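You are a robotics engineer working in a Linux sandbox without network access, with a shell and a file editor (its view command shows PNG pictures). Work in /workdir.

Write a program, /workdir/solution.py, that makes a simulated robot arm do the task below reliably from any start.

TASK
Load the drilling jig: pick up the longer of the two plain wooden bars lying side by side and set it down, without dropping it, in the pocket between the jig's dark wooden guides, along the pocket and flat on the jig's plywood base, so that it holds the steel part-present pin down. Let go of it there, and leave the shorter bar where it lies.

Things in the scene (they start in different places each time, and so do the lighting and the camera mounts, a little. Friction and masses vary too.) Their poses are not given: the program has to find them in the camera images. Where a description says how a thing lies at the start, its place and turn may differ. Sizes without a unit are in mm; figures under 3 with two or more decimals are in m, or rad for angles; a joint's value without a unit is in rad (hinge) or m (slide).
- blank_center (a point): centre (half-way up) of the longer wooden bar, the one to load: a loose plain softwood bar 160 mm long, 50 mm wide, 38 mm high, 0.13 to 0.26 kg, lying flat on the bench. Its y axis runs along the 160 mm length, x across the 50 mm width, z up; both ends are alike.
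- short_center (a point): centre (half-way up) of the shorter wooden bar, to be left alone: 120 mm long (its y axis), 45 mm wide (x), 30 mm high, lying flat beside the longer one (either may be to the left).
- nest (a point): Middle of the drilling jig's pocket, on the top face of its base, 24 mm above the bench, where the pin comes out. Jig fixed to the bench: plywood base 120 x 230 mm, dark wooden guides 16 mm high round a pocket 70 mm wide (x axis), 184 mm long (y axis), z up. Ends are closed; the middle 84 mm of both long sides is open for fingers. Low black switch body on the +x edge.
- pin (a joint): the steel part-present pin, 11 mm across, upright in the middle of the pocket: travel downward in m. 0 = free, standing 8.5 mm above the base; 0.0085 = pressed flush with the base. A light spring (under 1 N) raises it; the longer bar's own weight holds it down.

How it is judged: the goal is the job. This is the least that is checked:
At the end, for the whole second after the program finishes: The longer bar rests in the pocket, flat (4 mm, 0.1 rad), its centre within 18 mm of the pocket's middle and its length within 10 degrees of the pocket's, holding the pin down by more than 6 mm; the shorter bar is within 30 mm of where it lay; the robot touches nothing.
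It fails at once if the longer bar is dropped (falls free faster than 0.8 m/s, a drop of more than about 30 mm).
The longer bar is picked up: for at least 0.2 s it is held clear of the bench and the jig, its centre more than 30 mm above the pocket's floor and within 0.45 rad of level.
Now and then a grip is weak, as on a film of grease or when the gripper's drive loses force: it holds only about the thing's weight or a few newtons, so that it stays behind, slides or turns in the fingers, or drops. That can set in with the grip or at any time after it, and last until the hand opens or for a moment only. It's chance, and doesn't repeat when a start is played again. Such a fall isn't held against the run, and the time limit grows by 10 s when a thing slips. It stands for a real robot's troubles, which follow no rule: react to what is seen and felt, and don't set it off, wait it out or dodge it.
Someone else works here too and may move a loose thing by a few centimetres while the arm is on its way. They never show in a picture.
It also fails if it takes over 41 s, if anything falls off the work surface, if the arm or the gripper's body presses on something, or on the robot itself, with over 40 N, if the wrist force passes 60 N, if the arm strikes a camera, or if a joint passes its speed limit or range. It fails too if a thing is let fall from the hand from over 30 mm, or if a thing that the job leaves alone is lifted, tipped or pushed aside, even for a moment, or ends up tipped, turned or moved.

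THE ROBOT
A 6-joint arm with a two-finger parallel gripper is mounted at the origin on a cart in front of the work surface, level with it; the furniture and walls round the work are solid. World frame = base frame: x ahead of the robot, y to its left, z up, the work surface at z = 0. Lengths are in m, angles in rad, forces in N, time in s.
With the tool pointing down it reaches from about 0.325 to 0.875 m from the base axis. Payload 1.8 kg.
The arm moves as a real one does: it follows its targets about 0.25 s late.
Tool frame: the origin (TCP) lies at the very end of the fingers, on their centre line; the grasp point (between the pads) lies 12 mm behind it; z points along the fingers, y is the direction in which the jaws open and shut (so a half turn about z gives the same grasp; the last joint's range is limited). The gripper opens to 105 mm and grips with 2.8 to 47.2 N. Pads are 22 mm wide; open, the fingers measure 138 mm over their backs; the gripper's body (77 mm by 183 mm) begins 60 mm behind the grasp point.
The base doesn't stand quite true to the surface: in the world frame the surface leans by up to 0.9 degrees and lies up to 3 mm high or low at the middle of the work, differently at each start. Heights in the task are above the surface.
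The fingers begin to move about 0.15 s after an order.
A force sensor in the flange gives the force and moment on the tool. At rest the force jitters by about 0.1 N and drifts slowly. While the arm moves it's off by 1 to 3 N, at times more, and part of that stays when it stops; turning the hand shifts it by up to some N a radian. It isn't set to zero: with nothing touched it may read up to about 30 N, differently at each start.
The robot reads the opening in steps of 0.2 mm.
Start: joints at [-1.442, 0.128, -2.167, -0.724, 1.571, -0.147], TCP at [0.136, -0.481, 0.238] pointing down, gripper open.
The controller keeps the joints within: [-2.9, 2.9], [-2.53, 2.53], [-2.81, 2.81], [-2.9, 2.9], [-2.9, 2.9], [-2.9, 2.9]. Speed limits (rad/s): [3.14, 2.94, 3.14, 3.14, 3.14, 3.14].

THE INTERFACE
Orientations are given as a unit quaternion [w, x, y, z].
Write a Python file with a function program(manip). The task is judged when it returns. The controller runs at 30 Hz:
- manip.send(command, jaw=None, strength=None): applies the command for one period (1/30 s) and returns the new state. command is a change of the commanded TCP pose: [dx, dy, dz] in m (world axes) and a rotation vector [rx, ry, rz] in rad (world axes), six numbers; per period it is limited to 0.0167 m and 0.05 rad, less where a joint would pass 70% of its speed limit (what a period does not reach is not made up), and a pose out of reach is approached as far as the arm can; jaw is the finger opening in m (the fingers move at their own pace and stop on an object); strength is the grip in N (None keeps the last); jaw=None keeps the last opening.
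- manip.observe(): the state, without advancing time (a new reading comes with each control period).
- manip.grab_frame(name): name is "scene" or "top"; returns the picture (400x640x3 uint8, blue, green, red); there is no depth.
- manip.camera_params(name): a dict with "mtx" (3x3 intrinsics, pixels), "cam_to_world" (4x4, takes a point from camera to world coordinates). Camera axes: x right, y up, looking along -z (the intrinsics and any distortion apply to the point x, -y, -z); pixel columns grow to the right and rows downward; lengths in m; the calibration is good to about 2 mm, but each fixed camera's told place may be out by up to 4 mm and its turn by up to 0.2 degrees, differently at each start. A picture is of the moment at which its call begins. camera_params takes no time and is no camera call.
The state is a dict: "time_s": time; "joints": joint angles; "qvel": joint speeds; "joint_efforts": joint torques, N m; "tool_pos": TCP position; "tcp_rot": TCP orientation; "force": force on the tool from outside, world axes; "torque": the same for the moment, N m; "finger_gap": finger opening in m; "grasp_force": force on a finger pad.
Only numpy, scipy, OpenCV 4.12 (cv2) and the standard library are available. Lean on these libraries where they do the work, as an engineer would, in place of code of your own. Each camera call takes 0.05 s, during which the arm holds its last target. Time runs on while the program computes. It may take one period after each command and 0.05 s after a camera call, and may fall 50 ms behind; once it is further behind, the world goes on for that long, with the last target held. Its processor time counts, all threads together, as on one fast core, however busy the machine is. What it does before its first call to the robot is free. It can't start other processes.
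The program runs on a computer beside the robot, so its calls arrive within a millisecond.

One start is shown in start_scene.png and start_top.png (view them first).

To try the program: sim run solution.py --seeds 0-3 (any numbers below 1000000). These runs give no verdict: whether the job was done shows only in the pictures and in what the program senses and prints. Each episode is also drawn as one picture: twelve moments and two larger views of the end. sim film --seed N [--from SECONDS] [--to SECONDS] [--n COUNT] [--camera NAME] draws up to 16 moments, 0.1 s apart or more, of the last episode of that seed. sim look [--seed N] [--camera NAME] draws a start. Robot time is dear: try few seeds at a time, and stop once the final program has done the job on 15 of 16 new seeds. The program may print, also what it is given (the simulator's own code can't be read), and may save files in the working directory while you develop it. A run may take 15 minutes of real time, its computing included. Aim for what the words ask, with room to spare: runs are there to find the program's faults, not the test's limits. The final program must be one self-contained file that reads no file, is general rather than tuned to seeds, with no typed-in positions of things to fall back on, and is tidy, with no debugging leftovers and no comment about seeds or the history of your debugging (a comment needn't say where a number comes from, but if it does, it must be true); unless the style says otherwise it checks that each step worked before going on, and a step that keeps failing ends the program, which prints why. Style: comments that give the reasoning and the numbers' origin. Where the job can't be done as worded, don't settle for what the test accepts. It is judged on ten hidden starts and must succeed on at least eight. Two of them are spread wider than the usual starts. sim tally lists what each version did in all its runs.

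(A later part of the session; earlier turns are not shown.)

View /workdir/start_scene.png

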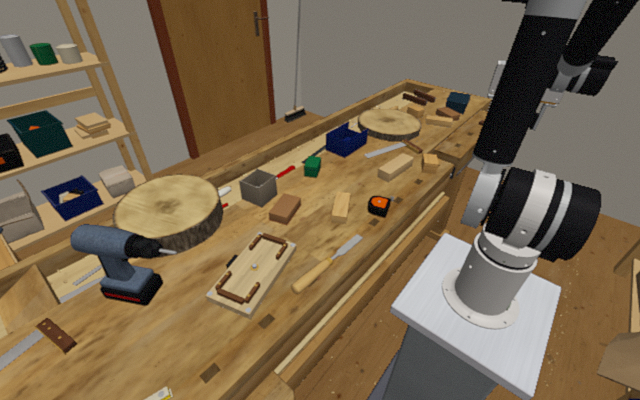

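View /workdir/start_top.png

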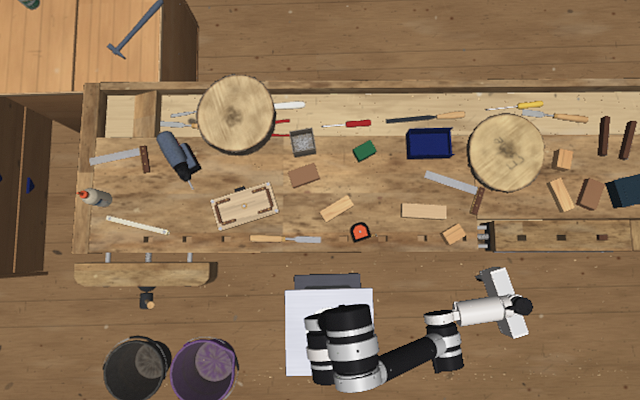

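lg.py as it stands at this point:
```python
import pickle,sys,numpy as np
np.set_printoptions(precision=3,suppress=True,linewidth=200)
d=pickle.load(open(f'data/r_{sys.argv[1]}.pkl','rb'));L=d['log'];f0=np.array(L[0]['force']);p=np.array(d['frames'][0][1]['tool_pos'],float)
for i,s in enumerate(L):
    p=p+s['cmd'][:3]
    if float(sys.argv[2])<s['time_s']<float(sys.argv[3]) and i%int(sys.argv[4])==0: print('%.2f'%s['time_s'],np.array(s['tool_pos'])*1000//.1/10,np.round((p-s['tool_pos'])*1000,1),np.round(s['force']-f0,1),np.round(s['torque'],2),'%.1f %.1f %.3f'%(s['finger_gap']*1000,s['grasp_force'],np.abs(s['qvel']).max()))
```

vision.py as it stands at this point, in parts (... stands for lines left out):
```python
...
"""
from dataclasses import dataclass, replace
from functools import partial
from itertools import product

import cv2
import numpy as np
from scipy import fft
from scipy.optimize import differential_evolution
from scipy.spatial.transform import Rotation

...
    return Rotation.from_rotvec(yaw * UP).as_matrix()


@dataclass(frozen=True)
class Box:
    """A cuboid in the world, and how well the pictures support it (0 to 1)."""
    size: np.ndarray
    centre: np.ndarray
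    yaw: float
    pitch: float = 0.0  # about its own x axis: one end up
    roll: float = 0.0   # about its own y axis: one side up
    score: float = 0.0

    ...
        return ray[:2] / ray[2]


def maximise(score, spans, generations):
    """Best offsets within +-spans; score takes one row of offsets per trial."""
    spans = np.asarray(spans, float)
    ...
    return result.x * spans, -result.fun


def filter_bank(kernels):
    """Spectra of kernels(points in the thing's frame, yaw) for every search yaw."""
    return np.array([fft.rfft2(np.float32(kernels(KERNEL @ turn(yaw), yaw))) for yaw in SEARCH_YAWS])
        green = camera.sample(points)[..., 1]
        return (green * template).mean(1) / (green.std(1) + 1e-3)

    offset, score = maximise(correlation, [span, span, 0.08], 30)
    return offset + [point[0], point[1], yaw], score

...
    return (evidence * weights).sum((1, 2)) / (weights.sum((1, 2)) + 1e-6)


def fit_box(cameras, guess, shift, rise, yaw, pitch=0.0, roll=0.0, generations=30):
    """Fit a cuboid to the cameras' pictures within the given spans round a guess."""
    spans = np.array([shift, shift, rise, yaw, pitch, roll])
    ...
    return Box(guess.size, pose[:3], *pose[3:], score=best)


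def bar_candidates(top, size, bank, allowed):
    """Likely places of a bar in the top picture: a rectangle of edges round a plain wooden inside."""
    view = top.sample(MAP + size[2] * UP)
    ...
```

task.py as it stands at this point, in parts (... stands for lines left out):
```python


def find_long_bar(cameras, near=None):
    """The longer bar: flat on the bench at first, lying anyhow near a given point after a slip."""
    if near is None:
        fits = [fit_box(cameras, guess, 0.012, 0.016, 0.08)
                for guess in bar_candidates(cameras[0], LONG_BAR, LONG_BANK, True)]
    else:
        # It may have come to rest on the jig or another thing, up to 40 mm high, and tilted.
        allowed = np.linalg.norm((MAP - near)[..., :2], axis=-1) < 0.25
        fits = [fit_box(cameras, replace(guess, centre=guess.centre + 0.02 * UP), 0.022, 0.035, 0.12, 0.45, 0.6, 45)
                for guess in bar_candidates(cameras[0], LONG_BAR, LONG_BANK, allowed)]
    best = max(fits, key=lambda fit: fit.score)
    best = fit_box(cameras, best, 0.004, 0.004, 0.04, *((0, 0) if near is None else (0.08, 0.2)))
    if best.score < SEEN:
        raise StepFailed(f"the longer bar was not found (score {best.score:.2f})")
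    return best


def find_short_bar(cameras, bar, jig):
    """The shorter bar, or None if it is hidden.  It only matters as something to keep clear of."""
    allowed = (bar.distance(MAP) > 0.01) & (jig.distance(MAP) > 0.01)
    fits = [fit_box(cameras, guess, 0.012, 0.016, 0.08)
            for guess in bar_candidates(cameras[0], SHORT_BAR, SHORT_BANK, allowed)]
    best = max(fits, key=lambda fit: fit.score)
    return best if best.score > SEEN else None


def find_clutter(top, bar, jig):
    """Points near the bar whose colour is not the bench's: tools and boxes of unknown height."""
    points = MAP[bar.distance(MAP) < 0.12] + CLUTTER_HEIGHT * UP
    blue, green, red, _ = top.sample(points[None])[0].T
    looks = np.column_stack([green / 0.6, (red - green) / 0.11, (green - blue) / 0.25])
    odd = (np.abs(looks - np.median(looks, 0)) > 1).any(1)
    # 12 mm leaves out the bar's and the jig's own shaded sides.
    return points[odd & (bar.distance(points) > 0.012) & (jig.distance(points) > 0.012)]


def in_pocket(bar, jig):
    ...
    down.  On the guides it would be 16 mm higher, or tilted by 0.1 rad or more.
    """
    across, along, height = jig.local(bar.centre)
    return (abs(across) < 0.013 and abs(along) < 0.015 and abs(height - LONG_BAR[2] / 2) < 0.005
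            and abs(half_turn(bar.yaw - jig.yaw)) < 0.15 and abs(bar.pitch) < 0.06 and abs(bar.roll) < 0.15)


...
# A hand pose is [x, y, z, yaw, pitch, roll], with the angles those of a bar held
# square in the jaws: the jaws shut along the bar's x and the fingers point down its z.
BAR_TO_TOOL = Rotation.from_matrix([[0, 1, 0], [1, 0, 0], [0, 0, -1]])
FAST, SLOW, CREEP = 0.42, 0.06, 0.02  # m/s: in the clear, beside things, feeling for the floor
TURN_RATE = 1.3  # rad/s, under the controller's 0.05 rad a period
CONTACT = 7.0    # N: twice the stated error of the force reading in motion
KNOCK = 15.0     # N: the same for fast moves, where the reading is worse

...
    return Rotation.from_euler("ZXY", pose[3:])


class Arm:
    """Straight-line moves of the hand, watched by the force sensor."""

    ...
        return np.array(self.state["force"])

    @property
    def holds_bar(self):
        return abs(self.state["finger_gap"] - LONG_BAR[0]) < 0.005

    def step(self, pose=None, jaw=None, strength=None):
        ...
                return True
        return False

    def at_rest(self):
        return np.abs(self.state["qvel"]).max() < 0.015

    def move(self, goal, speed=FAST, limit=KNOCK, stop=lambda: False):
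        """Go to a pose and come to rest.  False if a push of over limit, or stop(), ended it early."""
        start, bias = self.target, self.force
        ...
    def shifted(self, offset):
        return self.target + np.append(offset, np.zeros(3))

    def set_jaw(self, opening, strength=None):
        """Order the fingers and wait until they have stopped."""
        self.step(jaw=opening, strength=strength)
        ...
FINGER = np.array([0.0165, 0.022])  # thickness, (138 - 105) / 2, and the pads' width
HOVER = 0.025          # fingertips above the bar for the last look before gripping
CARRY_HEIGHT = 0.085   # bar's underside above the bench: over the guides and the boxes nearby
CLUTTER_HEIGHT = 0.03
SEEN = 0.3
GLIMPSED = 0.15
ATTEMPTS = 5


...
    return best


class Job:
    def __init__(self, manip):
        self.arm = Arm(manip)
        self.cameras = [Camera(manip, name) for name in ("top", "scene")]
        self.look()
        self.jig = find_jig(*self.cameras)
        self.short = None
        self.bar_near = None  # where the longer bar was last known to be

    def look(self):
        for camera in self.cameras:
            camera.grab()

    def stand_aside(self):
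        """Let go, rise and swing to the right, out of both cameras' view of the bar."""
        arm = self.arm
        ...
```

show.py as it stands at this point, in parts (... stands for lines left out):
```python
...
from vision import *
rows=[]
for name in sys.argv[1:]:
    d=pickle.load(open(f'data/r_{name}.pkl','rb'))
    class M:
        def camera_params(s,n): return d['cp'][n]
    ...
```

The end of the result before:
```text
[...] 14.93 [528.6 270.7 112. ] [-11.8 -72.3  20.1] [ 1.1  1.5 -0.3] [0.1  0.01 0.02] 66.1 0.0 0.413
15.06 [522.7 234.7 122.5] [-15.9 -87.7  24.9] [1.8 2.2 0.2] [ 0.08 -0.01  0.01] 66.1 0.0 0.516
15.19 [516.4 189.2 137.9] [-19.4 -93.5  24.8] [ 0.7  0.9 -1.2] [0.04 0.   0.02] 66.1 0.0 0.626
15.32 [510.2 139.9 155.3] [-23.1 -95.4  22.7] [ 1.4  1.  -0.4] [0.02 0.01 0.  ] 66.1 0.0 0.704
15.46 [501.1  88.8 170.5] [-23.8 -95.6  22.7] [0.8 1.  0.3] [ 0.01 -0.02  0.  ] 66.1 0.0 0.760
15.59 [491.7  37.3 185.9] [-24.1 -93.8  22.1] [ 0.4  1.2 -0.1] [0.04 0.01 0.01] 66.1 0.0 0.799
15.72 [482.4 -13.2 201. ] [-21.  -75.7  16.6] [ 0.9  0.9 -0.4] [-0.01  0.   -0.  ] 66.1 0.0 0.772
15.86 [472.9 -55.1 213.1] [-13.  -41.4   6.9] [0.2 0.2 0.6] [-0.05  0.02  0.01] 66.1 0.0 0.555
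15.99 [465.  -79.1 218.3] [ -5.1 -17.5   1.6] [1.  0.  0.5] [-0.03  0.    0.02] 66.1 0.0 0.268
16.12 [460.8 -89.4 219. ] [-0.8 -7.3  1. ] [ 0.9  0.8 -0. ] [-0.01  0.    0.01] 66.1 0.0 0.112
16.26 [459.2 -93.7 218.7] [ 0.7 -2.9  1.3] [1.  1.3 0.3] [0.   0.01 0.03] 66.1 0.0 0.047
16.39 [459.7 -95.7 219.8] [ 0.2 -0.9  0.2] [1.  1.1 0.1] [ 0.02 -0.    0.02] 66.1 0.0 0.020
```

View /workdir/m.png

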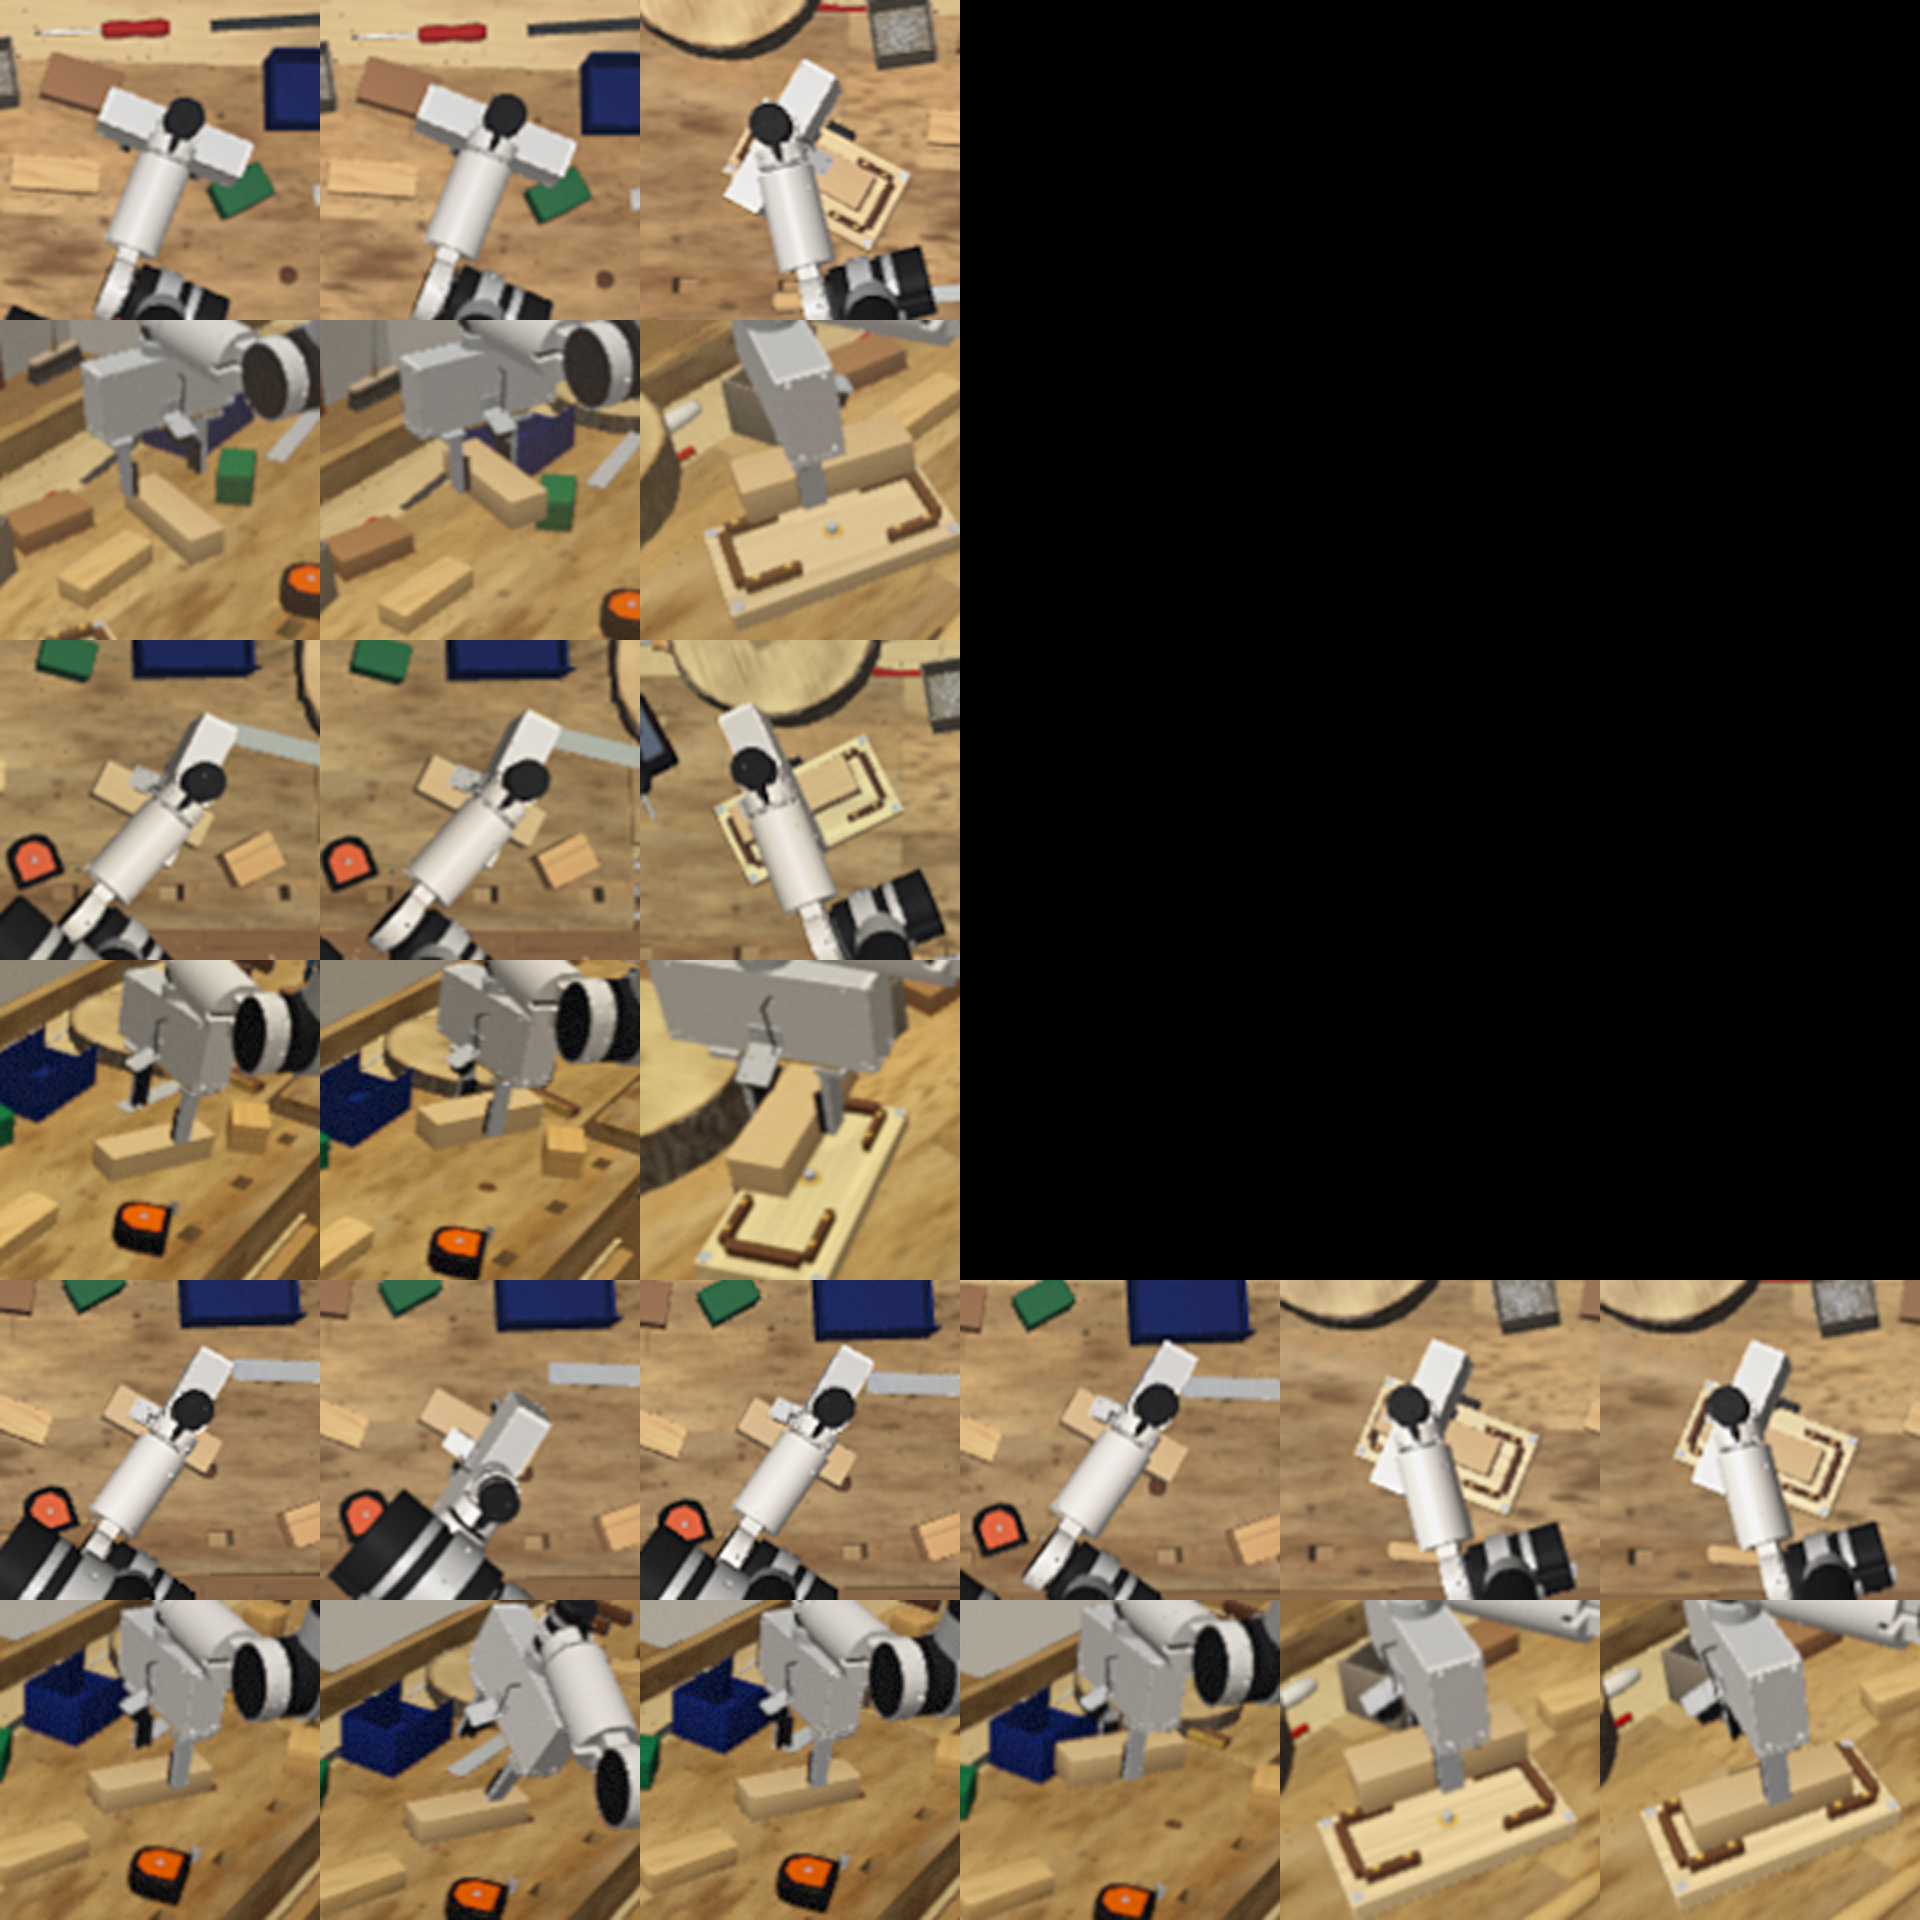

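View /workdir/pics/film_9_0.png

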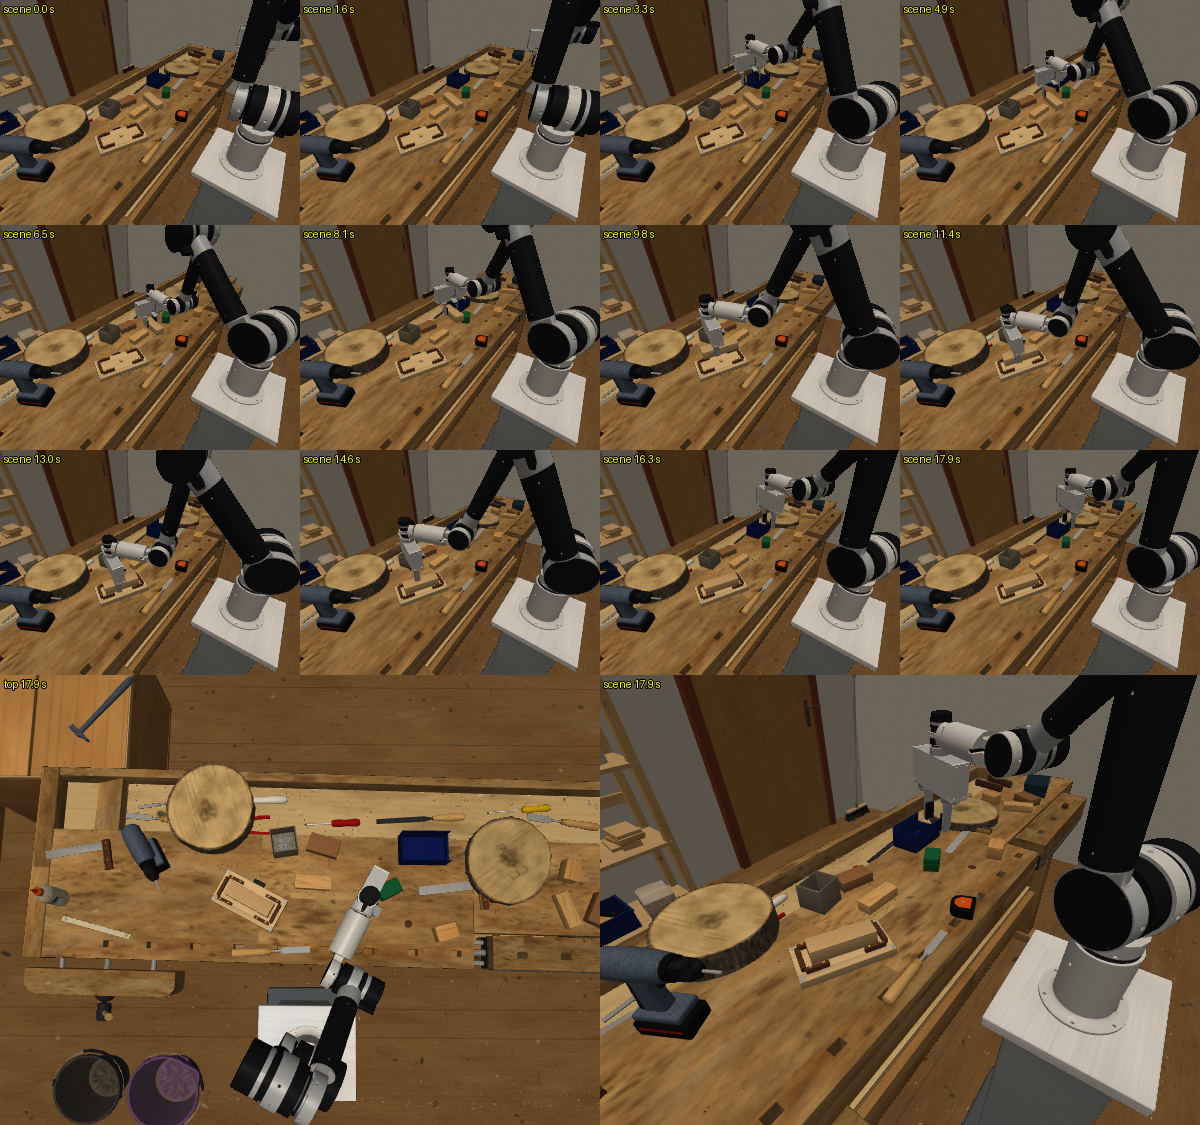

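```bash
cd /workdir; python3 lg.py 0.31371 12.4 13.0 1; python3 lg.py 0.27457 28.5 30.5 2
python3 - <<'E'
s=open('vision.py').read()
a=s.index("def maximise");b=s.index("def filter_bank")
s=s[:a]+'''def maximise(score, spans, effort=1):
    """Best offsets within +-spans, and their score; score takes one row of offsets per trial.

    A slight pull to the middle settles directions that the pictures leave open.
    """
    spans = np.asarray(spans, float)
    result = differential_evolution(
        lambda trials: 0.01 * (trials ** 2).sum(0) - score(trials.T * spans), [(-1, 1)] * len(spans),
        x0=np.zeros(len(spans)), popsize=8 * effort, maxiter=30, mutation=(0.4, 0.9), recombination=0.9,
        tol=0.002, polish=False, vectorized=True, updating="deferred", rng=0)
    return result.x * spans, score(result.x[None] * spans)[0]


'''+s[b:]
s=s.replace("[span, span, 0.08], 30)","[span, span, 0.08])")
a=s.index("def fit_box");b=s.index("def bar_candidates")
s=s[:a]+'''def fit_box(cameras, guess, across=0.0, along=0.0, rise=0.0, yaw=0.0, pitch=0.0, roll=0.0, effort=1):
    """Fit a cuboid to the cameras' pictures within the given spans either side of a guess."""
    spans = np.array([across, along, rise, yaw, pitch, roll])
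    start = np.array([*guess.centre, guess.yaw, guess.pitch, guess.roll])
    free = block_diag(turn(guess.yaw).T, np.eye(3))[spans > 0]

    def score(trials):
        poses = start + trials @ free
        axes = Rotation.from_euler("ZXY", poses[:, 3:]).as_matrix()
        return np.mean([outline_score(c, guess.size, poses[:, :3], axes) for c in cameras], 0)

    offset, best = maximise(score, spans[spans > 0], effort)
    pose = start + offset @ free
    return Box(guess.size, pose[:3], *pose[3:], score=best)


def polish(cameras, box, tilt=0.0):
    """A narrow fit after a wide one, which is only good to a few millimetres."""
    return fit_box(cameras, box, 0.006, 0.006, 0.006, 0.05, tilt, 2 * tilt)


def follow(cameras, box):
    """Find a resting bar again that someone may have slid by a few centimetres."""
    rough = fit_box(cameras, box, 0.05, 0.05, yaw=0.5, effort=5)
    return fit_box(cameras, rough, 0.008, 0.012, yaw=0.08)


'''+s[b:]
s=s.replace("from scipy.optimize","from scipy.linalg import block_diag\nfrom scipy.optimize")
open('vision.py','w').write(s)

t=open('task.py').read()
a=t.index("def find_long_bar");b=t.index("def find_clutter")
t=t[:a]+'''def find_long_bar(cameras, near=None):
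    """The longer bar: flat on the bench at first, later lying anyhow within 0.3 m of a given point."""
    allowed = True if near is None else np.linalg.norm((MAP - near)[..., :2], axis=-1) < 0.3
    guesses = bar_candidates(cameras[0], LONG_BAR, LONG_BANK, allowed)
    fits = [fit_box(cameras, guess, *ON_BENCH) for guess in guesses]
    if near is not None:
        # It may be on the jig or on another thing, up to 40 mm high.
        guesses = [replace(guess, centre=guess.centre + 0.028 * UP) for guess in guesses]
        fits += [fit_box(cameras, guess, *ON_BENCH) for guess in guesses]
    best = polish(cameras, max(fits, key=SCORE))
    if near is not None:
        # Or it may lean on something, or have rolled on to its narrow side.  The extra
        # freedom always buys a little score, so such a pose has to win clearly.
        likely = {i % len(guesses) for i, fit in enumerate(fits) if fit.score > 0.7 * best.score}
        others = [fit_box(cameras, replace(guesses[i], centre=guesses[i].centre - 0.01 * UP),
                          0.02, 0.02, 0.025, 0.12, 0.45, 0.7, effort=3) for i in likely]
        others.append(fit_box(cameras, replace(best, roll=np.pi / 2), *ON_BENCH))
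        other = polish(cameras, max(others, key=SCORE), 0.08)
        print("flat", best.score, "other", other.score, other.pitch, other.roll)  #DBG
        if other.score > best.score + 0.04:
            best = other
    if best.score < SEEN:
        raise StepFailed(f"the longer bar was not found (score {best.score:.2f})")
    return best


def find_short_bar(cameras, bar, jig):
    """The shorter bar, or None if it is hidden.  It only matters as something to keep clear of."""
    allowed = (bar.distance(MAP) > 0.01) & (jig.distance(MAP) > 0.01)
    best = max((fit_box(cameras, guess, *ON_BENCH)
                for guess in bar_candidates(cameras[0], SHORT_BAR, SHORT_BANK, allowed)), key=SCORE)
    return best if best.score > SEEN else None


'''+t[b:]
t=t.replace("- LONG_BAR[2] / 2) < 0.005\n","- LONG_BAR[2] / 2) < 0.006\n")
t=t.replace('''FAST, SLOW, CREEP = 0.42, 0.06, 0.02  # m/s: in the clear, beside things, feeling for the floor
''','''FAST, LADEN = 0.42, 0.30  # m/s in the clear, empty-handed and with the bar
# m/s where a touch is possible, and where it is meant.  The arm's lag lets the
# force overshoot, in trials by about 0.7 N for each mm/s; the wrist allows 60 N.
SLOW, CREEP = 0.04, 0.018
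''').replace("CONTACT = 7.0    # N: twice","CONTACT = 6.0    # N: twice")
a=t.index("    @property\n    def holds_bar");b=t.index("    def step(")
t=t[:a]+'''    def is_empty(self):
        """Fingers that have closed further than any side of the bar allows."""
        return self.state["finger_gap"] < LONG_BAR[2] - 0.005

'''+t[b:]
a=t.index("    def move(");b=t.index("    def set_jaw")
t=t[:a]+'''    def path(self, goal, speed, settle):
        """Step along a line to a pose, yielding after every period."""
        start, change = self.target, goal - self.target
        cruise = max(np.linalg.norm(change[:3]) / speed, np.linalg.norm(change[3:]) / TURN_RATE)
        # Constant speed smoothed over up to 0.4 s, so that the arm starts and stops gently.
        rates = np.convolve(np.ones(int(cruise / PERIOD) + 1), np.hanning(5 + round(10 * speed / FAST)))
        for share in np.cumsum(rates)[1:-1] / rates.sum():
            yield self.step(start + share * change)
        if settle:
            for count in range(36):
                if count >= 6 and np.abs(self.state["qvel"]).max() < 0.02:
                    break
                yield self.step()
            # The controller drops what it cannot do in a period; keep count with it.
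            if np.abs((self.pose - self.target) * [1, 1, 1, 0.2, 0.2, 0.2]).max() > 0.008:
                self.target = self.pose

    def move(self, goal, speed, limit, settle=True, laden=False):
        """Go to a pose.  Returns whether a push of over limit stopped the hand short of it."""
        bias, heading = self.force, (goal - self.target) * [1, 1, 1, 0, 0, 0]
        for _ in self.path(goal, speed, settle):
            if laden and self.is_empty():
                raise StepFailed("the bar slipped out of the fingers")
            if np.linalg.norm(self.force - bias) > limit:
                # The target runs 0.25 s ahead of the arm: take it back to just behind the hand.
                relief = self.pose - 0.001 * heading / (np.linalg.norm(heading) + 1e-9)
                for _ in range(8):
                    self.step(relief)
                return True
        return False

    def travel(self, goal, speed=FAST, settle=True, laden=False):
        """A move that nothing should get in the way of; a shortfall is made up once."""
        for _ in range(2):
            if self.move(goal, speed, KNOCK, settle, laden):
                raise StepFailed("the arm met something on its way")
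            if np.allclose(self.target, goal):
                return
        raise StepFailed("the arm could not reach its goal")

'''+t[b:]
t=t.replace('''    def at_rest(self):
        return np.abs(self.state["qvel"]).max() < 0.015

''','')
t=t.replace('''class Arm:''','''def raised(pose, height):
    return pose + [0, 0, height, 0, 0, 0]


class Arm:''')
t=t.replace("SEEN = 0.3\nGLIMPSED = 0.15\n","")
t=t.replace('''def find_long_bar''','''# Outline scores.  In trials the bars scored 0.45 to 0.6 in the open and other things under
# 0.3.  Under the hand the top camera sees little or nothing, which can halve the score.
SEEN, GLIMPSED = 0.3, 0.12
SCORE = attrgetter("score")
# Spans of across, along, rise and yaw round a place found on the map.  The rise covers
# the bench's stated height error and lean, and the cameras' errors.
ON_BENCH = (0.012, 0.012, 0.016, 0.08)
CLUTTER_HEIGHT = 0.03  # a guess: about as high as the shorter bar


def find_long_bar''').replace("CLUTTER_HEIGHT = 0.03\n","")
a=t.index("    def stand_aside")
t=t[:a]+'''    def stand_aside(self, swing):
        """Let go, rise and swing to the right of the bar, out of both cameras' view of it."""
        arm = self.arm
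        if arm.state["finger_gap"] < LONG_BAR[0] + 0.01:
            arm.set_jaw(LONG_BAR[0] + 0.016)  # only 8 mm a side, as there may be things close by
        # Out along the fingers, to a height that clears the bar and the boxes on the bench.
        rise = max(0.12 - arm.target[2], 0.03) * orientation(arm.target).apply(UP)
        arm.travel(arm.target + [*rise, 0, 0, 0], LADEN, settle=False)
        # No further right than the start, and about as high and far out: that is known to be free.
        bearing = max(np.arctan2(self.bar_near[1], self.bar_near[0]) - swing, self.start_bearing)
        point = np.array([0.48 * np.cos(bearing), 0.48 * np.sin(bearing), 0.23])
        middle = arm.free_yaw(point)
        arm.travel(np.array([*point, np.clip(arm.target[3], middle - 2.4, middle + 2.4), 0, 0]))
        self.look()

    def grip_pose(self, bar, offset, height):
        """The hand square to the bar, its fingertips at a height above the bar's top."""
        yaw = self.arm.nearest_yaw(bar.yaw, bar.centre)
        flip = np.cos(yaw - bar.yaw)  # seen from its other end, the bar's tilts change sign
        tips = bar.centre + bar.axes @ [0, offset, LONG_BAR[2] / 2 + height]
        return np.array([*tips, yaw, flip * bar.pitch, flip * bar.roll])

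    def approach(self, bar):
        """Bring the open fingers just above the bar, following it if it is moved meanwhile.

        Returns the bar as last seen and the pose in which to grip it.
        """
        arm, jig = self.arm, self.jig
        self.short = find_short_bar(self.cameras, bar, jig) or self.short
        clutter = find_clutter(self.cameras[0], bar, jig)
        offset, opening, depth = plan_grasp(bar, self.short, jig, clutter)
        arm.step(jaw=opening, strength=GRIP)
        arm.travel(self.grip_pose(bar, offset, 0.11), settle=False)
        arm.travel(self.grip_pose(bar, offset, HOVER), LADEN)
        for _ in range(3):
            self.look()
            now = follow(self.cameras, bar)
            print("hover", now.score, bar.local(now.centre), now.yaw - bar.yaw, offset, opening, depth)  #DBG
            if now.score < GLIMPSED:
                raise StepFailed("the longer bar is no longer under the hand")
            # Within 5 mm and 0.05 rad, the survey's unhindered view is the better one.
            if np.linalg.norm(now.centre - bar.centre) > 0.005 or abs(now.yaw - bar.yaw) > 0.05:
                print("The longer bar has been moved; following it.")
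                bar = now
            if self.short is not None and bar.distance(self.short.centre) < 0.15:
                short = follow(self.cameras, self.short)
                print("short", short.score, short.centre - self.short.centre)  #DBG
                if short.score > GLIMPSED and bar.distance(short.centre) > 0.015:
                    self.short = short
            offset, opening, depth = plan_grasp(bar, self.short, jig, clutter)
            hover = self.grip_pose(bar, offset, HOVER)
            if abs(arm.state["finger_gap"] - opening) > 0.002:
                arm.set_jaw(opening)
            stayed = np.abs(hover - arm.target).max() < 0.005
            if not stayed:
                arm.travel(hover, 0.1)
            if bar is not now:
                return bar, self.grip_pose(bar, offset, -depth)
        raise StepFailed("the longer bar does not stay in one place")

    def grip(self, bar, pose):
        arm = self.arm
        if arm.move(pose, SLOW, CONTACT):
            raise StepFailed("the fingers met something on the way down to the bar")
        arm.set_jaw(0.0)
        arm.wait(0.4, lambda: arm.state["grasp_force"] > 0.8 * GRIP)
        gap, force = arm.state["finger_gap"], arm.state["grasp_force"]
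        if abs(gap - LONG_BAR[0]) > 0.004 or force < GRIP / 2:
            raise StepFailed(f"no firm grip on the bar ({gap * 1000:.0f} mm, {force:.0f} N)")
        # The jaws have centred the bar, whatever its sideways error was.
        return Hold(orientation(pose).inv().apply(bar.centre - pose[:3]) * [0, 1, 1], 0.0)

    def see_hold(self, hold):
        """How the bar sits in the hand now.

        A weak grip lets it slide and pitch between the pads.  Sideways it cannot move:
        what is seen that way is the cameras' error, which the pocket shares.
        """
        pose = self.arm.pose
        guess = Box(LONG_BAR, pose[:3] + orientation(pose).apply(hold.centre), *(pose[3:] + [0, hold.pitch, 0]))
        self.look()
        seen = fit_box(self.cameras, guess, 0.006, 0.008, 0.006, 0.03)
        slid = fit_box(self.cameras, guess, 0.006, 0.03, 0.025, pitch=0.7, effort=4)
        slid = fit_box(self.cameras, slid, 0.003, 0.006, 0.005, 0.03, 0.08)
        print("held", seen.score, guess.local(seen.centre), slid.score, guess.local(slid.centre), slid.pitch)  #DBG
        seen = slid if slid.score > 1.15 * seen.score else seen
        if seen.score < GLIMPSED:
            raise StepFailed("the bar cannot be seen in the hand")
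        return Hold(orientation(pose).inv().apply(seen.centre - pose[:3]), seen.pitch - pose[4])

    def lower(self, pose, clearance):
        """Lower the bar, from a clearance above a pose, until it rests.  Returns how high above it that was."""
        arm = self.arm
        # In a weak grip the bar slides up and the fingertips touch instead, 14 mm lower.
        if not (arm.move(raised(pose, clearance), 2 * SLOW, CONTACT, settle=False, laden=True)
                or arm.move(raised(pose, -0.03), CREEP, CONTACT, laden=True)):
            raise StepFailed("nothing was felt under the bar")
        print("touch", arm.pose - pose)  #DBG
        return arm.pose[2] - pose[2]

    def seat(self, hold, height):
        """Carry the bar over the pocket, line it up by sight and lower it to the floor."""
        arm, jig = self.arm, self.jig
        yaw = arm.nearest_yaw(jig.yaw, jig.centre)

        def seating(hold):
            """The hand's pose with the bar level in the middle of the pocket."""
            pose = np.array([0, 0, 0, yaw, -hold.pitch, 0])
            pose[:3] = jig.centre + LONG_BAR[2] / 2 * UP - orientation(pose).apply(hold.centre)
            return pose

        def over_pocket(hold):
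            pose = seating(hold)
            return raised(pose, max(height - pose[2], CARRY_HEIGHT - JIG_BASE[2]))

        for _ in range(3):
            arm.travel(over_pocket(hold), LADEN, laden=True)
            before, hold = hold, self.see_hold(hold)
            if abs(hold.pitch) > 0.6:
                raise StepFailed("the bar has turned too far in the fingers")
            if abs(hold.pitch - before.pitch) > 0.05:
                continue  # level it and look again
            # The floor is known to a few millimetres; a guide would stop the bar 16 mm early.
            if self.lower(seating(hold), POCKET[2] + 0.010) < POCKET[2] / 2:
                return
            print("The bar met a guide; lifting it to look again.")
        raise StepFailed("the bar would not go into the pocket")

    def load(self, bar):
        """One try at the whole transfer.  It ends, well or badly, with the bar not hanging in the air."""
        arm = self.arm
        bar, picked_at = self.approach(bar)
        hold = self.grip(bar, picked_at)
        height = max(self.jig.centre[2] - JIG_BASE[2] + CARRY_HEIGHT + LONG_BAR[2] / 2 - hold.centre[2],
                     picked_at[2] + 0.04)
        lifted = np.array([*picked_at[:2], height, *picked_at[3:]])
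        try:
            arm.travel(lifted, 0.15, laden=True)
            now = self.see_hold(hold)
            if now.centre[2] < hold.centre[2] - 0.008 or abs(now.pitch) > 0.15:
                raise StepFailed("the bar is slipping in the fingers")
            self.seat(hold, height)
        except StepFailed:
            self.bar_near = arm.pose[:3]
            if not arm.is_empty():
                # Its old place is known to be free: put it back there for a fresh grip.
                arm.travel(raised(arm.target, max(height - arm.target[2], 0)), 0.15, settle=False, laden=True)
                arm.travel(lifted, LADEN, laden=True)
                self.lower(picked_at, 0.025)
            raise
        finally:
            self.bar_near = arm.pose[:3]

    def run(self):
        """Returns once the bar is seen in the pocket with the hand away from it."""
        reason = "the bar did not stay flat in the pocket"
        for attempt in range(ATTEMPTS + 1):
            swing = 0.7  # rad: 0.33 m at the bench, which takes the hand and forearm off the bar
            try:
                bar = find_long_bar(self.cameras, self.bar_near)
            except StepFailed as failure:
                if self.bar_near is None:
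                    raise
                reason, swing = failure, np.pi  # the arm may be hiding it: go all the way back
            else:
                print(self.arm.state["time_s"], "bar", bar.centre, bar.yaw, bar.pitch, bar.roll, bar.score, self.jig.local(bar.centre), half_turn(bar.yaw - self.jig.yaw))  #DBG
                if in_pocket(bar, self.jig):
                    return
                if abs(bar.roll) > np.pi / 4:
                    raise StepFailed("the longer bar has rolled on to its side, and the hand cannot turn it back")
                if not REACH[0] < np.hypot(*bar.centre[:2]) < REACH[1]:
                    raise StepFailed("the longer bar lies out of reach")
                if attempt == ATTEMPTS:
                    break
                self.bar_near = bar.centre
                try:
                    self.load(bar)
                except StepFailed as failure:
                    reason = failure
                    print(f"At {self.arm.state['time_s']:.1f} s: {failure}.")
            self.stand_aside(swing)
        raise StepFailed(f"{ATTEMPTS} tries failed, last because {reason}")


def program(manip):
    try:
        Job(manip).run()
        print("The longer bar lies in the pocket.")
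    except StepFailed as reason:
        print(f"Stopped: {reason}.")
'''
t=t.replace('''        self.short = None
''','''        self.start_bearing = np.arctan2(self.arm.target[1], self.arm.target[0])
        self.short = None
''').replace('''class Job:''','''@dataclass(frozen=True)
class Hold:
    """The bar's centre and pitch in the frame of the hand."""
    centre: np.ndarray
    pitch: float


class Job:''').replace("ATTEMPTS = 5","ATTEMPTS = 4")
open('task.py','w').write(t)
E
sed -i 's/^from itertools import product/&\nfrom operator import attrgetter/' vision.py
cat > off.py <<'E'
import pickle,sys,time
exec(open('vision.py').read()+open('task.py').read())
np.set_printoptions(precision=4,suppress=True)
for name in sys.argv[1:]:
    d=pickle.load(open(f'data/r_{name}.pkl','rb'));F=d['frames']
    class M:
        i=0
        def camera_params(s,n): return d['cp'][n]
        def grab_frame(s,n): return F[s.i+(n=='scene')][2]
    m=M();cams=[Camera(m,n) for n in('top','scene')]
    for i in range(0,len(F)-1,2):
        m.i=i;[c.grab() for c in cams];st=F[i][1];t=time.time()
        if i==0: jig=find_jig(*cams);bar=find_long_bar(cams);print(name,'start',bar.centre,bar.score)
        elif st['tool_pos'][2]>.2:
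            p=F[i-2][1]['tool_pos'];bar=find_long_bar(cams,np.array(p));print(' survey',bar.centre,bar.pitch,bar.roll,jig.local(bar.centre),in_pocket(bar,jig),time.time()-t)
        elif st['finger_gap']>.06:
            b=follow(cams,bar);print(' follow',b.centre,b.yaw,b.score,time.time()-t)
E
OMP_NUM_THREADS=1 python3 off.py 0.29241 0.31371 0.27457
```

```text
12.43 [534.  287.9  39. ] [ 0.7  0.9 -5.1] [1.  0.8 0.1] [ 0.03 -0.02 -0.  ] 49.9 29.9 0.051
12.46 [534.  287.9  38.3] [ 0.8  0.9 -5.1] [0.9 0.8 0.1] [ 0.01 -0.03  0.03] 49.9 29.9 0.051
12.49 [533.9 287.9  37.6] [ 0.8  0.9 -5.1] [1.1 1.  0.3] [ 0.02 -0.03  0.02] 49.9 29.9 0.050
12.53 [533.9 287.9  36.9] [ 0.9  0.9 -5. ] [1.1 0.8 0.2] [ 0.01 -0.01  0.01] 49.9 29.9 0.050
12.56 [533.8 287.8  36.2] [ 0.9  0.9 -5. ] [ 1.5  0.8 -0. ] [ 0.02 -0.02  0.03] 49.9 29.9 0.050
12.59 [533.9 287.9  35.7] [ 0.9  0.9 -5.1] [1.3 0.6 3.3] [0.01 0.15 0.03] 49.9 29.9 0.067
12.62 [534.1 288.   35.3] [ 0.7  0.8 -5.4] [-2.8 -1.4 14.3] [-0.27  1.2   0.05] 49.9 30.0 0.080
12.66 [534.5 288.2  35.4] [-0.4 -0.2 -0. ] [-4.7 -1.  17.9] [-0.2   1.55  0.02] 49.9 30.0 0.096
12.69 [534.9 288.3  35.4] [-0.8 -0.4 -0. ] [-5.  -0.9 21.1] [-0.28  1.75  0.01] 49.9 30.1 0.069
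12.72 [535.1 288.4  35.4] [-1.  -0.5 -0. ] [-5.1 -1.3 21.5] [-0.31  1.8   0.  ] 49.9 30.1 0.024
12.76 [535.1 288.4  35.4] [-1.  -0.5 -0.1] [-4.8 -0.8 20. ] [-0.28  1.69  0.03] 49.9 30.1 0.001
12.79 [535.1 288.4  35.4] [-1.  -0.5 -0.1] [-4.7 -0.9 20.1] [-0.28  1.68  0.02] 49.9 30.1 0.002
12.82 [535.1 288.4  35.4] [-1.  -0.5 -0.1] [-4.9 -0.8 20.1] [-0.27  1.68  0.03] 49.9 30.1 0.002
12.86 [535.1 288.4  35.4] [-1.  -0.5 -0.1] [-5.  -1.2 20.2] [-0.28  1.64  0.03] 49.9 30.1 0.001
12.89 [535.1 288.4  35.4] [-1.  -0.5 -0.1] [-4.6 -1.3 19.8] [-0.28  1.66  0.02] 49.9 30.1 0.001
12.93 [535.1 288.4  35.4] [-1.  -0.5 -0.1] [-4.7 -1.4 20.1] [-0.27  1.68  0.01] 49.9 30.1 0.001
12.96 [535.1 288.4  35.4] [-1.  -0.5 -0.1] [-4.7 -1.3 20.1] [-0.29  1.66  0.02] 49.9 30.1 0.001
12.99 [535.1 288.4  35.4] [-1.  -0.5 -0.1] [-4.5 -1.  20.1] [-0.28  1.68  0.03] 49.9 30.1 0.002
28.57 [485.3 195.9  51.3] [ 0.1  0.6 -5.4] [-0.6 -1.5 -1.7] [-0.03 -0.11  0.06] 49.9 30.0 0.061
28.63 [485.3 195.9  50. ] [ 0.1  0.6 -5.4] [-0.1 -1.  -1.7] [-0.03 -0.09  0.05] 49.9 30.0 0.062
28.70 [485.2 195.9  48.7] [ 0.2  0.6 -5.4] [-0.5 -1.7 -1.3] [-0.02 -0.09  0.06] 49.9 30.0 0.061
28.77 [485.1 195.8  47.4] [ 0.3  0.6 -5.4] [-0.8 -1.  -1.2] [-0.01 -0.1   0.04] 49.9 30.0 0.063
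28.83 [485.1 195.8  46.1] [ 0.3  0.7 -5.4] [-0.5 -0.9 -1.2] [-0.02 -0.09  0.03] 49.9 30.0 0.061
28.90 [485.  195.8  44.7] [ 0.4  0.7 -5.3] [-1.1 -0.9 -1.5] [-0.02 -0.09  0.07] 49.9 30.0 0.063
28.97 [484.9 195.8  43.4] [ 0.5  0.7 -5.3] [-1.  -1.1 -1.9] [-0.03 -0.1   0.05] 49.9 30.0 0.064
29.03 [484.7 195.7  42. ] [ 0.7  0.7 -5.2] [-1.  -1.3 -2.2] [-0.02 -0.08  0.05] 49.9 30.0 0.063
29.10 [484.6 195.7  40.6] [ 0.8  0.8 -5.2] [-0.3 -1.4 -1.6] [-0.01 -0.08  0.07] 49.9 30.0 0.063
29.17 [484.5 195.7  39.3] [ 0.9  0.8 -5.1] [-0.8 -1.1 -1.1] [-0.01 -0.11  0.06] 49.9 30.0 0.062
29.23 [484.4 195.7  38. ] [ 1.   0.8 -5.1] [-0.9 -1.3 -0.6] [-0.   -0.11  0.05] 49.9 30.0 0.063
29.30 [484.3 195.6  36.6] [ 1.1  0.9 -5. ] [-0.8 -1.5 -1.4] [-0.02 -0.12  0.05] 49.9 30.0 0.063
29.37 [484.1 195.6  35.2] [ 1.3  0.9 -5. ] [-0.5 -1.1 -0.8] [-0.02 -0.12  0.04] 49.9 30.0 0.062
29.43 [483.9 195.5  33.8] [ 1.5  0.9 -4.9] [-0.8 -0.9 -0.7] [-0.01 -0.13  0.05] 49.9 30.0 0.064
29.50 [483.8 195.5  32.4] [ 1.7  1.  -4.8] [-0.3 -1.  -0.6] [-0.01 -0.12  0.05] 49.9 30.0 0.063
29.57 [484.1 195.6  31.6] [ 1.4  0.9 -5.1] [-6.  -2.  13.6] [-0.39  0.7   0.01] 49.9 30.0 0.131
29.63 [485.2 195.8  31.6] [-1.1 -0.3  0. ] [-8.9 -4.9 22.5] [-0.56  1.92  0.09] 49.9 30.0 0.079
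29.70 [485.5 195.9  31.6] [-1.4 -0.4  0. ] [-9.4 -4.8 24.1] [-0.64  2.15  0.1 ] 49.9 30.0 0.004
29.77 [485.5 195.9  31.6] [-1.4 -0.4  0. ] [-9.7 -4.9 24.4] [-0.62  2.15  0.1 ] 49.9 30.0 0.001
29.83 [485.5 195.9  31.6] [-1.4 -0.4  0. ] [-9.8 -5.  24.5] [-0.62  2.17  0.11] 49.9 30.0 0.001
29.90 [485.5 195.9  31.6] [-1.4 -0.4  0. ] [-9.6 -4.9 24.3] [-0.63  2.17  0.1 ] 49.9 30.0 0.001
29.97 [485.5 195.9  31.6] [-1.4 -0.4  0. ] [-9.8 -5.  24.6] [-0.61  2.17  0.11] 49.9 30.0 0.001
30.03 [485.1 195.8  31.1] [-1.  -0.3  0.5] [-0.7 -0.8  0.1] [ 0.01 -0.12  0.05] 54.1 0.0 0.029
30.10 [484.8 195.7  30.8] [-0.7 -0.2  0.8] [-0.4 -1.2  0.2] [-0.06 -0.12  0.04] 62.4 0.0 0.037
30.17 [484.  195.6  30.1] [ 0.  -0.   1.5] [-1.1 -0.7  0.3] [-0.02 -0.1   0.04] 65.2 0.0 0.042
30.23 [483.7 195.3  29.9] [0.3 0.3 1.7] [-1.  -0.9  0. ] [-0.03 -0.08  0.05] 65.7 0.0 0.029
30.30 [483.8 195.3  30.5] [0.2 0.2 1.1] [-0.5 -0.7 -0.1] [-0.03 -0.09  0.04] 65.9 0.0 0.030
30.37 [484.1 195.4  31.3] [-0.   0.2  0.4] [-0.8 -1.  -0.2] [-0.03 -0.11  0.05] 66.1 0.0 0.030
30.43 [484.3 195.4  32. ] [-0.2  0.1  2.1] [-0.9 -1.  -0.1] [-0.03 -0.09  0.06] 66.1 0.0 0.021
0.29241 start [ 0.5523 -0.1485  0.0152] 0.53511024
 follow [ 0.5515 -0.1465  0.0152] 1.190130933742007 0.16980031 0.4188525676727295
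flat 0.47538114 other 0.5059674 0.02095750588879296 -0.045639167423194335
 survey [0.4996 0.1878 0.0396] 0.0 0.0 [ 0.0059 -0.0018  0.0155] True 0.9386429786682129
0.31371 start [ 0.4433 -0.3192  0.0169] 0.59716165
 follow [ 0.4434 -0.3192  0.0169] -0.49934978529012514 0.39575768 0.17733287811279297
flat 0.51828504 other 0.51230425 0.0022284351698142915 -0.009893670533557518
 survey [0.5354 0.2897 0.0421] 0.0 0.0 [0.0009 0.0006 0.0174] True 1.0929818153381348
0.27457 start [ 0.4606 -0.2611  0.0063] 0.5049736
 follow [ 0.4776 -0.2701  0.0063] -0.5584673753479962 0.32027915 0.20518040657043457
flat 0.50743556 other 0.42916194 -0.06577508867273886 -0.41033824455960405
 survey [ 0.4778 -0.2696  0.0059] 0.0 0.0 [ 0.1819 -0.4294 -0.0165] False 1.04494309425354
 follow [ 0.4764 -0.2717  0.0059] -0.5712776940250548 0.28453413 0.1757957935333252
flat 0.4991939 other 0.3712561 0.12414912675278525 0.01079116960727986
 survey [ 0.4778 -0.2696  0.0062] 0.0 0.0 [ 0.1819 -0.4294 -0.0162] False 0.760460615158081
 follow [ 0.4776 -0.2694  0.0062] -0.5581916732231388 0.31776252 0.2019515037536621
flat 0.4140725 other 0.4271463 0.00045348625225459125 -0.038177537935186114
 survey [0.486  0.1979 0.0391] 0.0 0.0 [-0.      0.0013  0.0167] True 0.9428215026855469
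 follow [0.4861 0.1978 0.0391] -0.42506945167750054 0.28839037 0.2580444812774658
```

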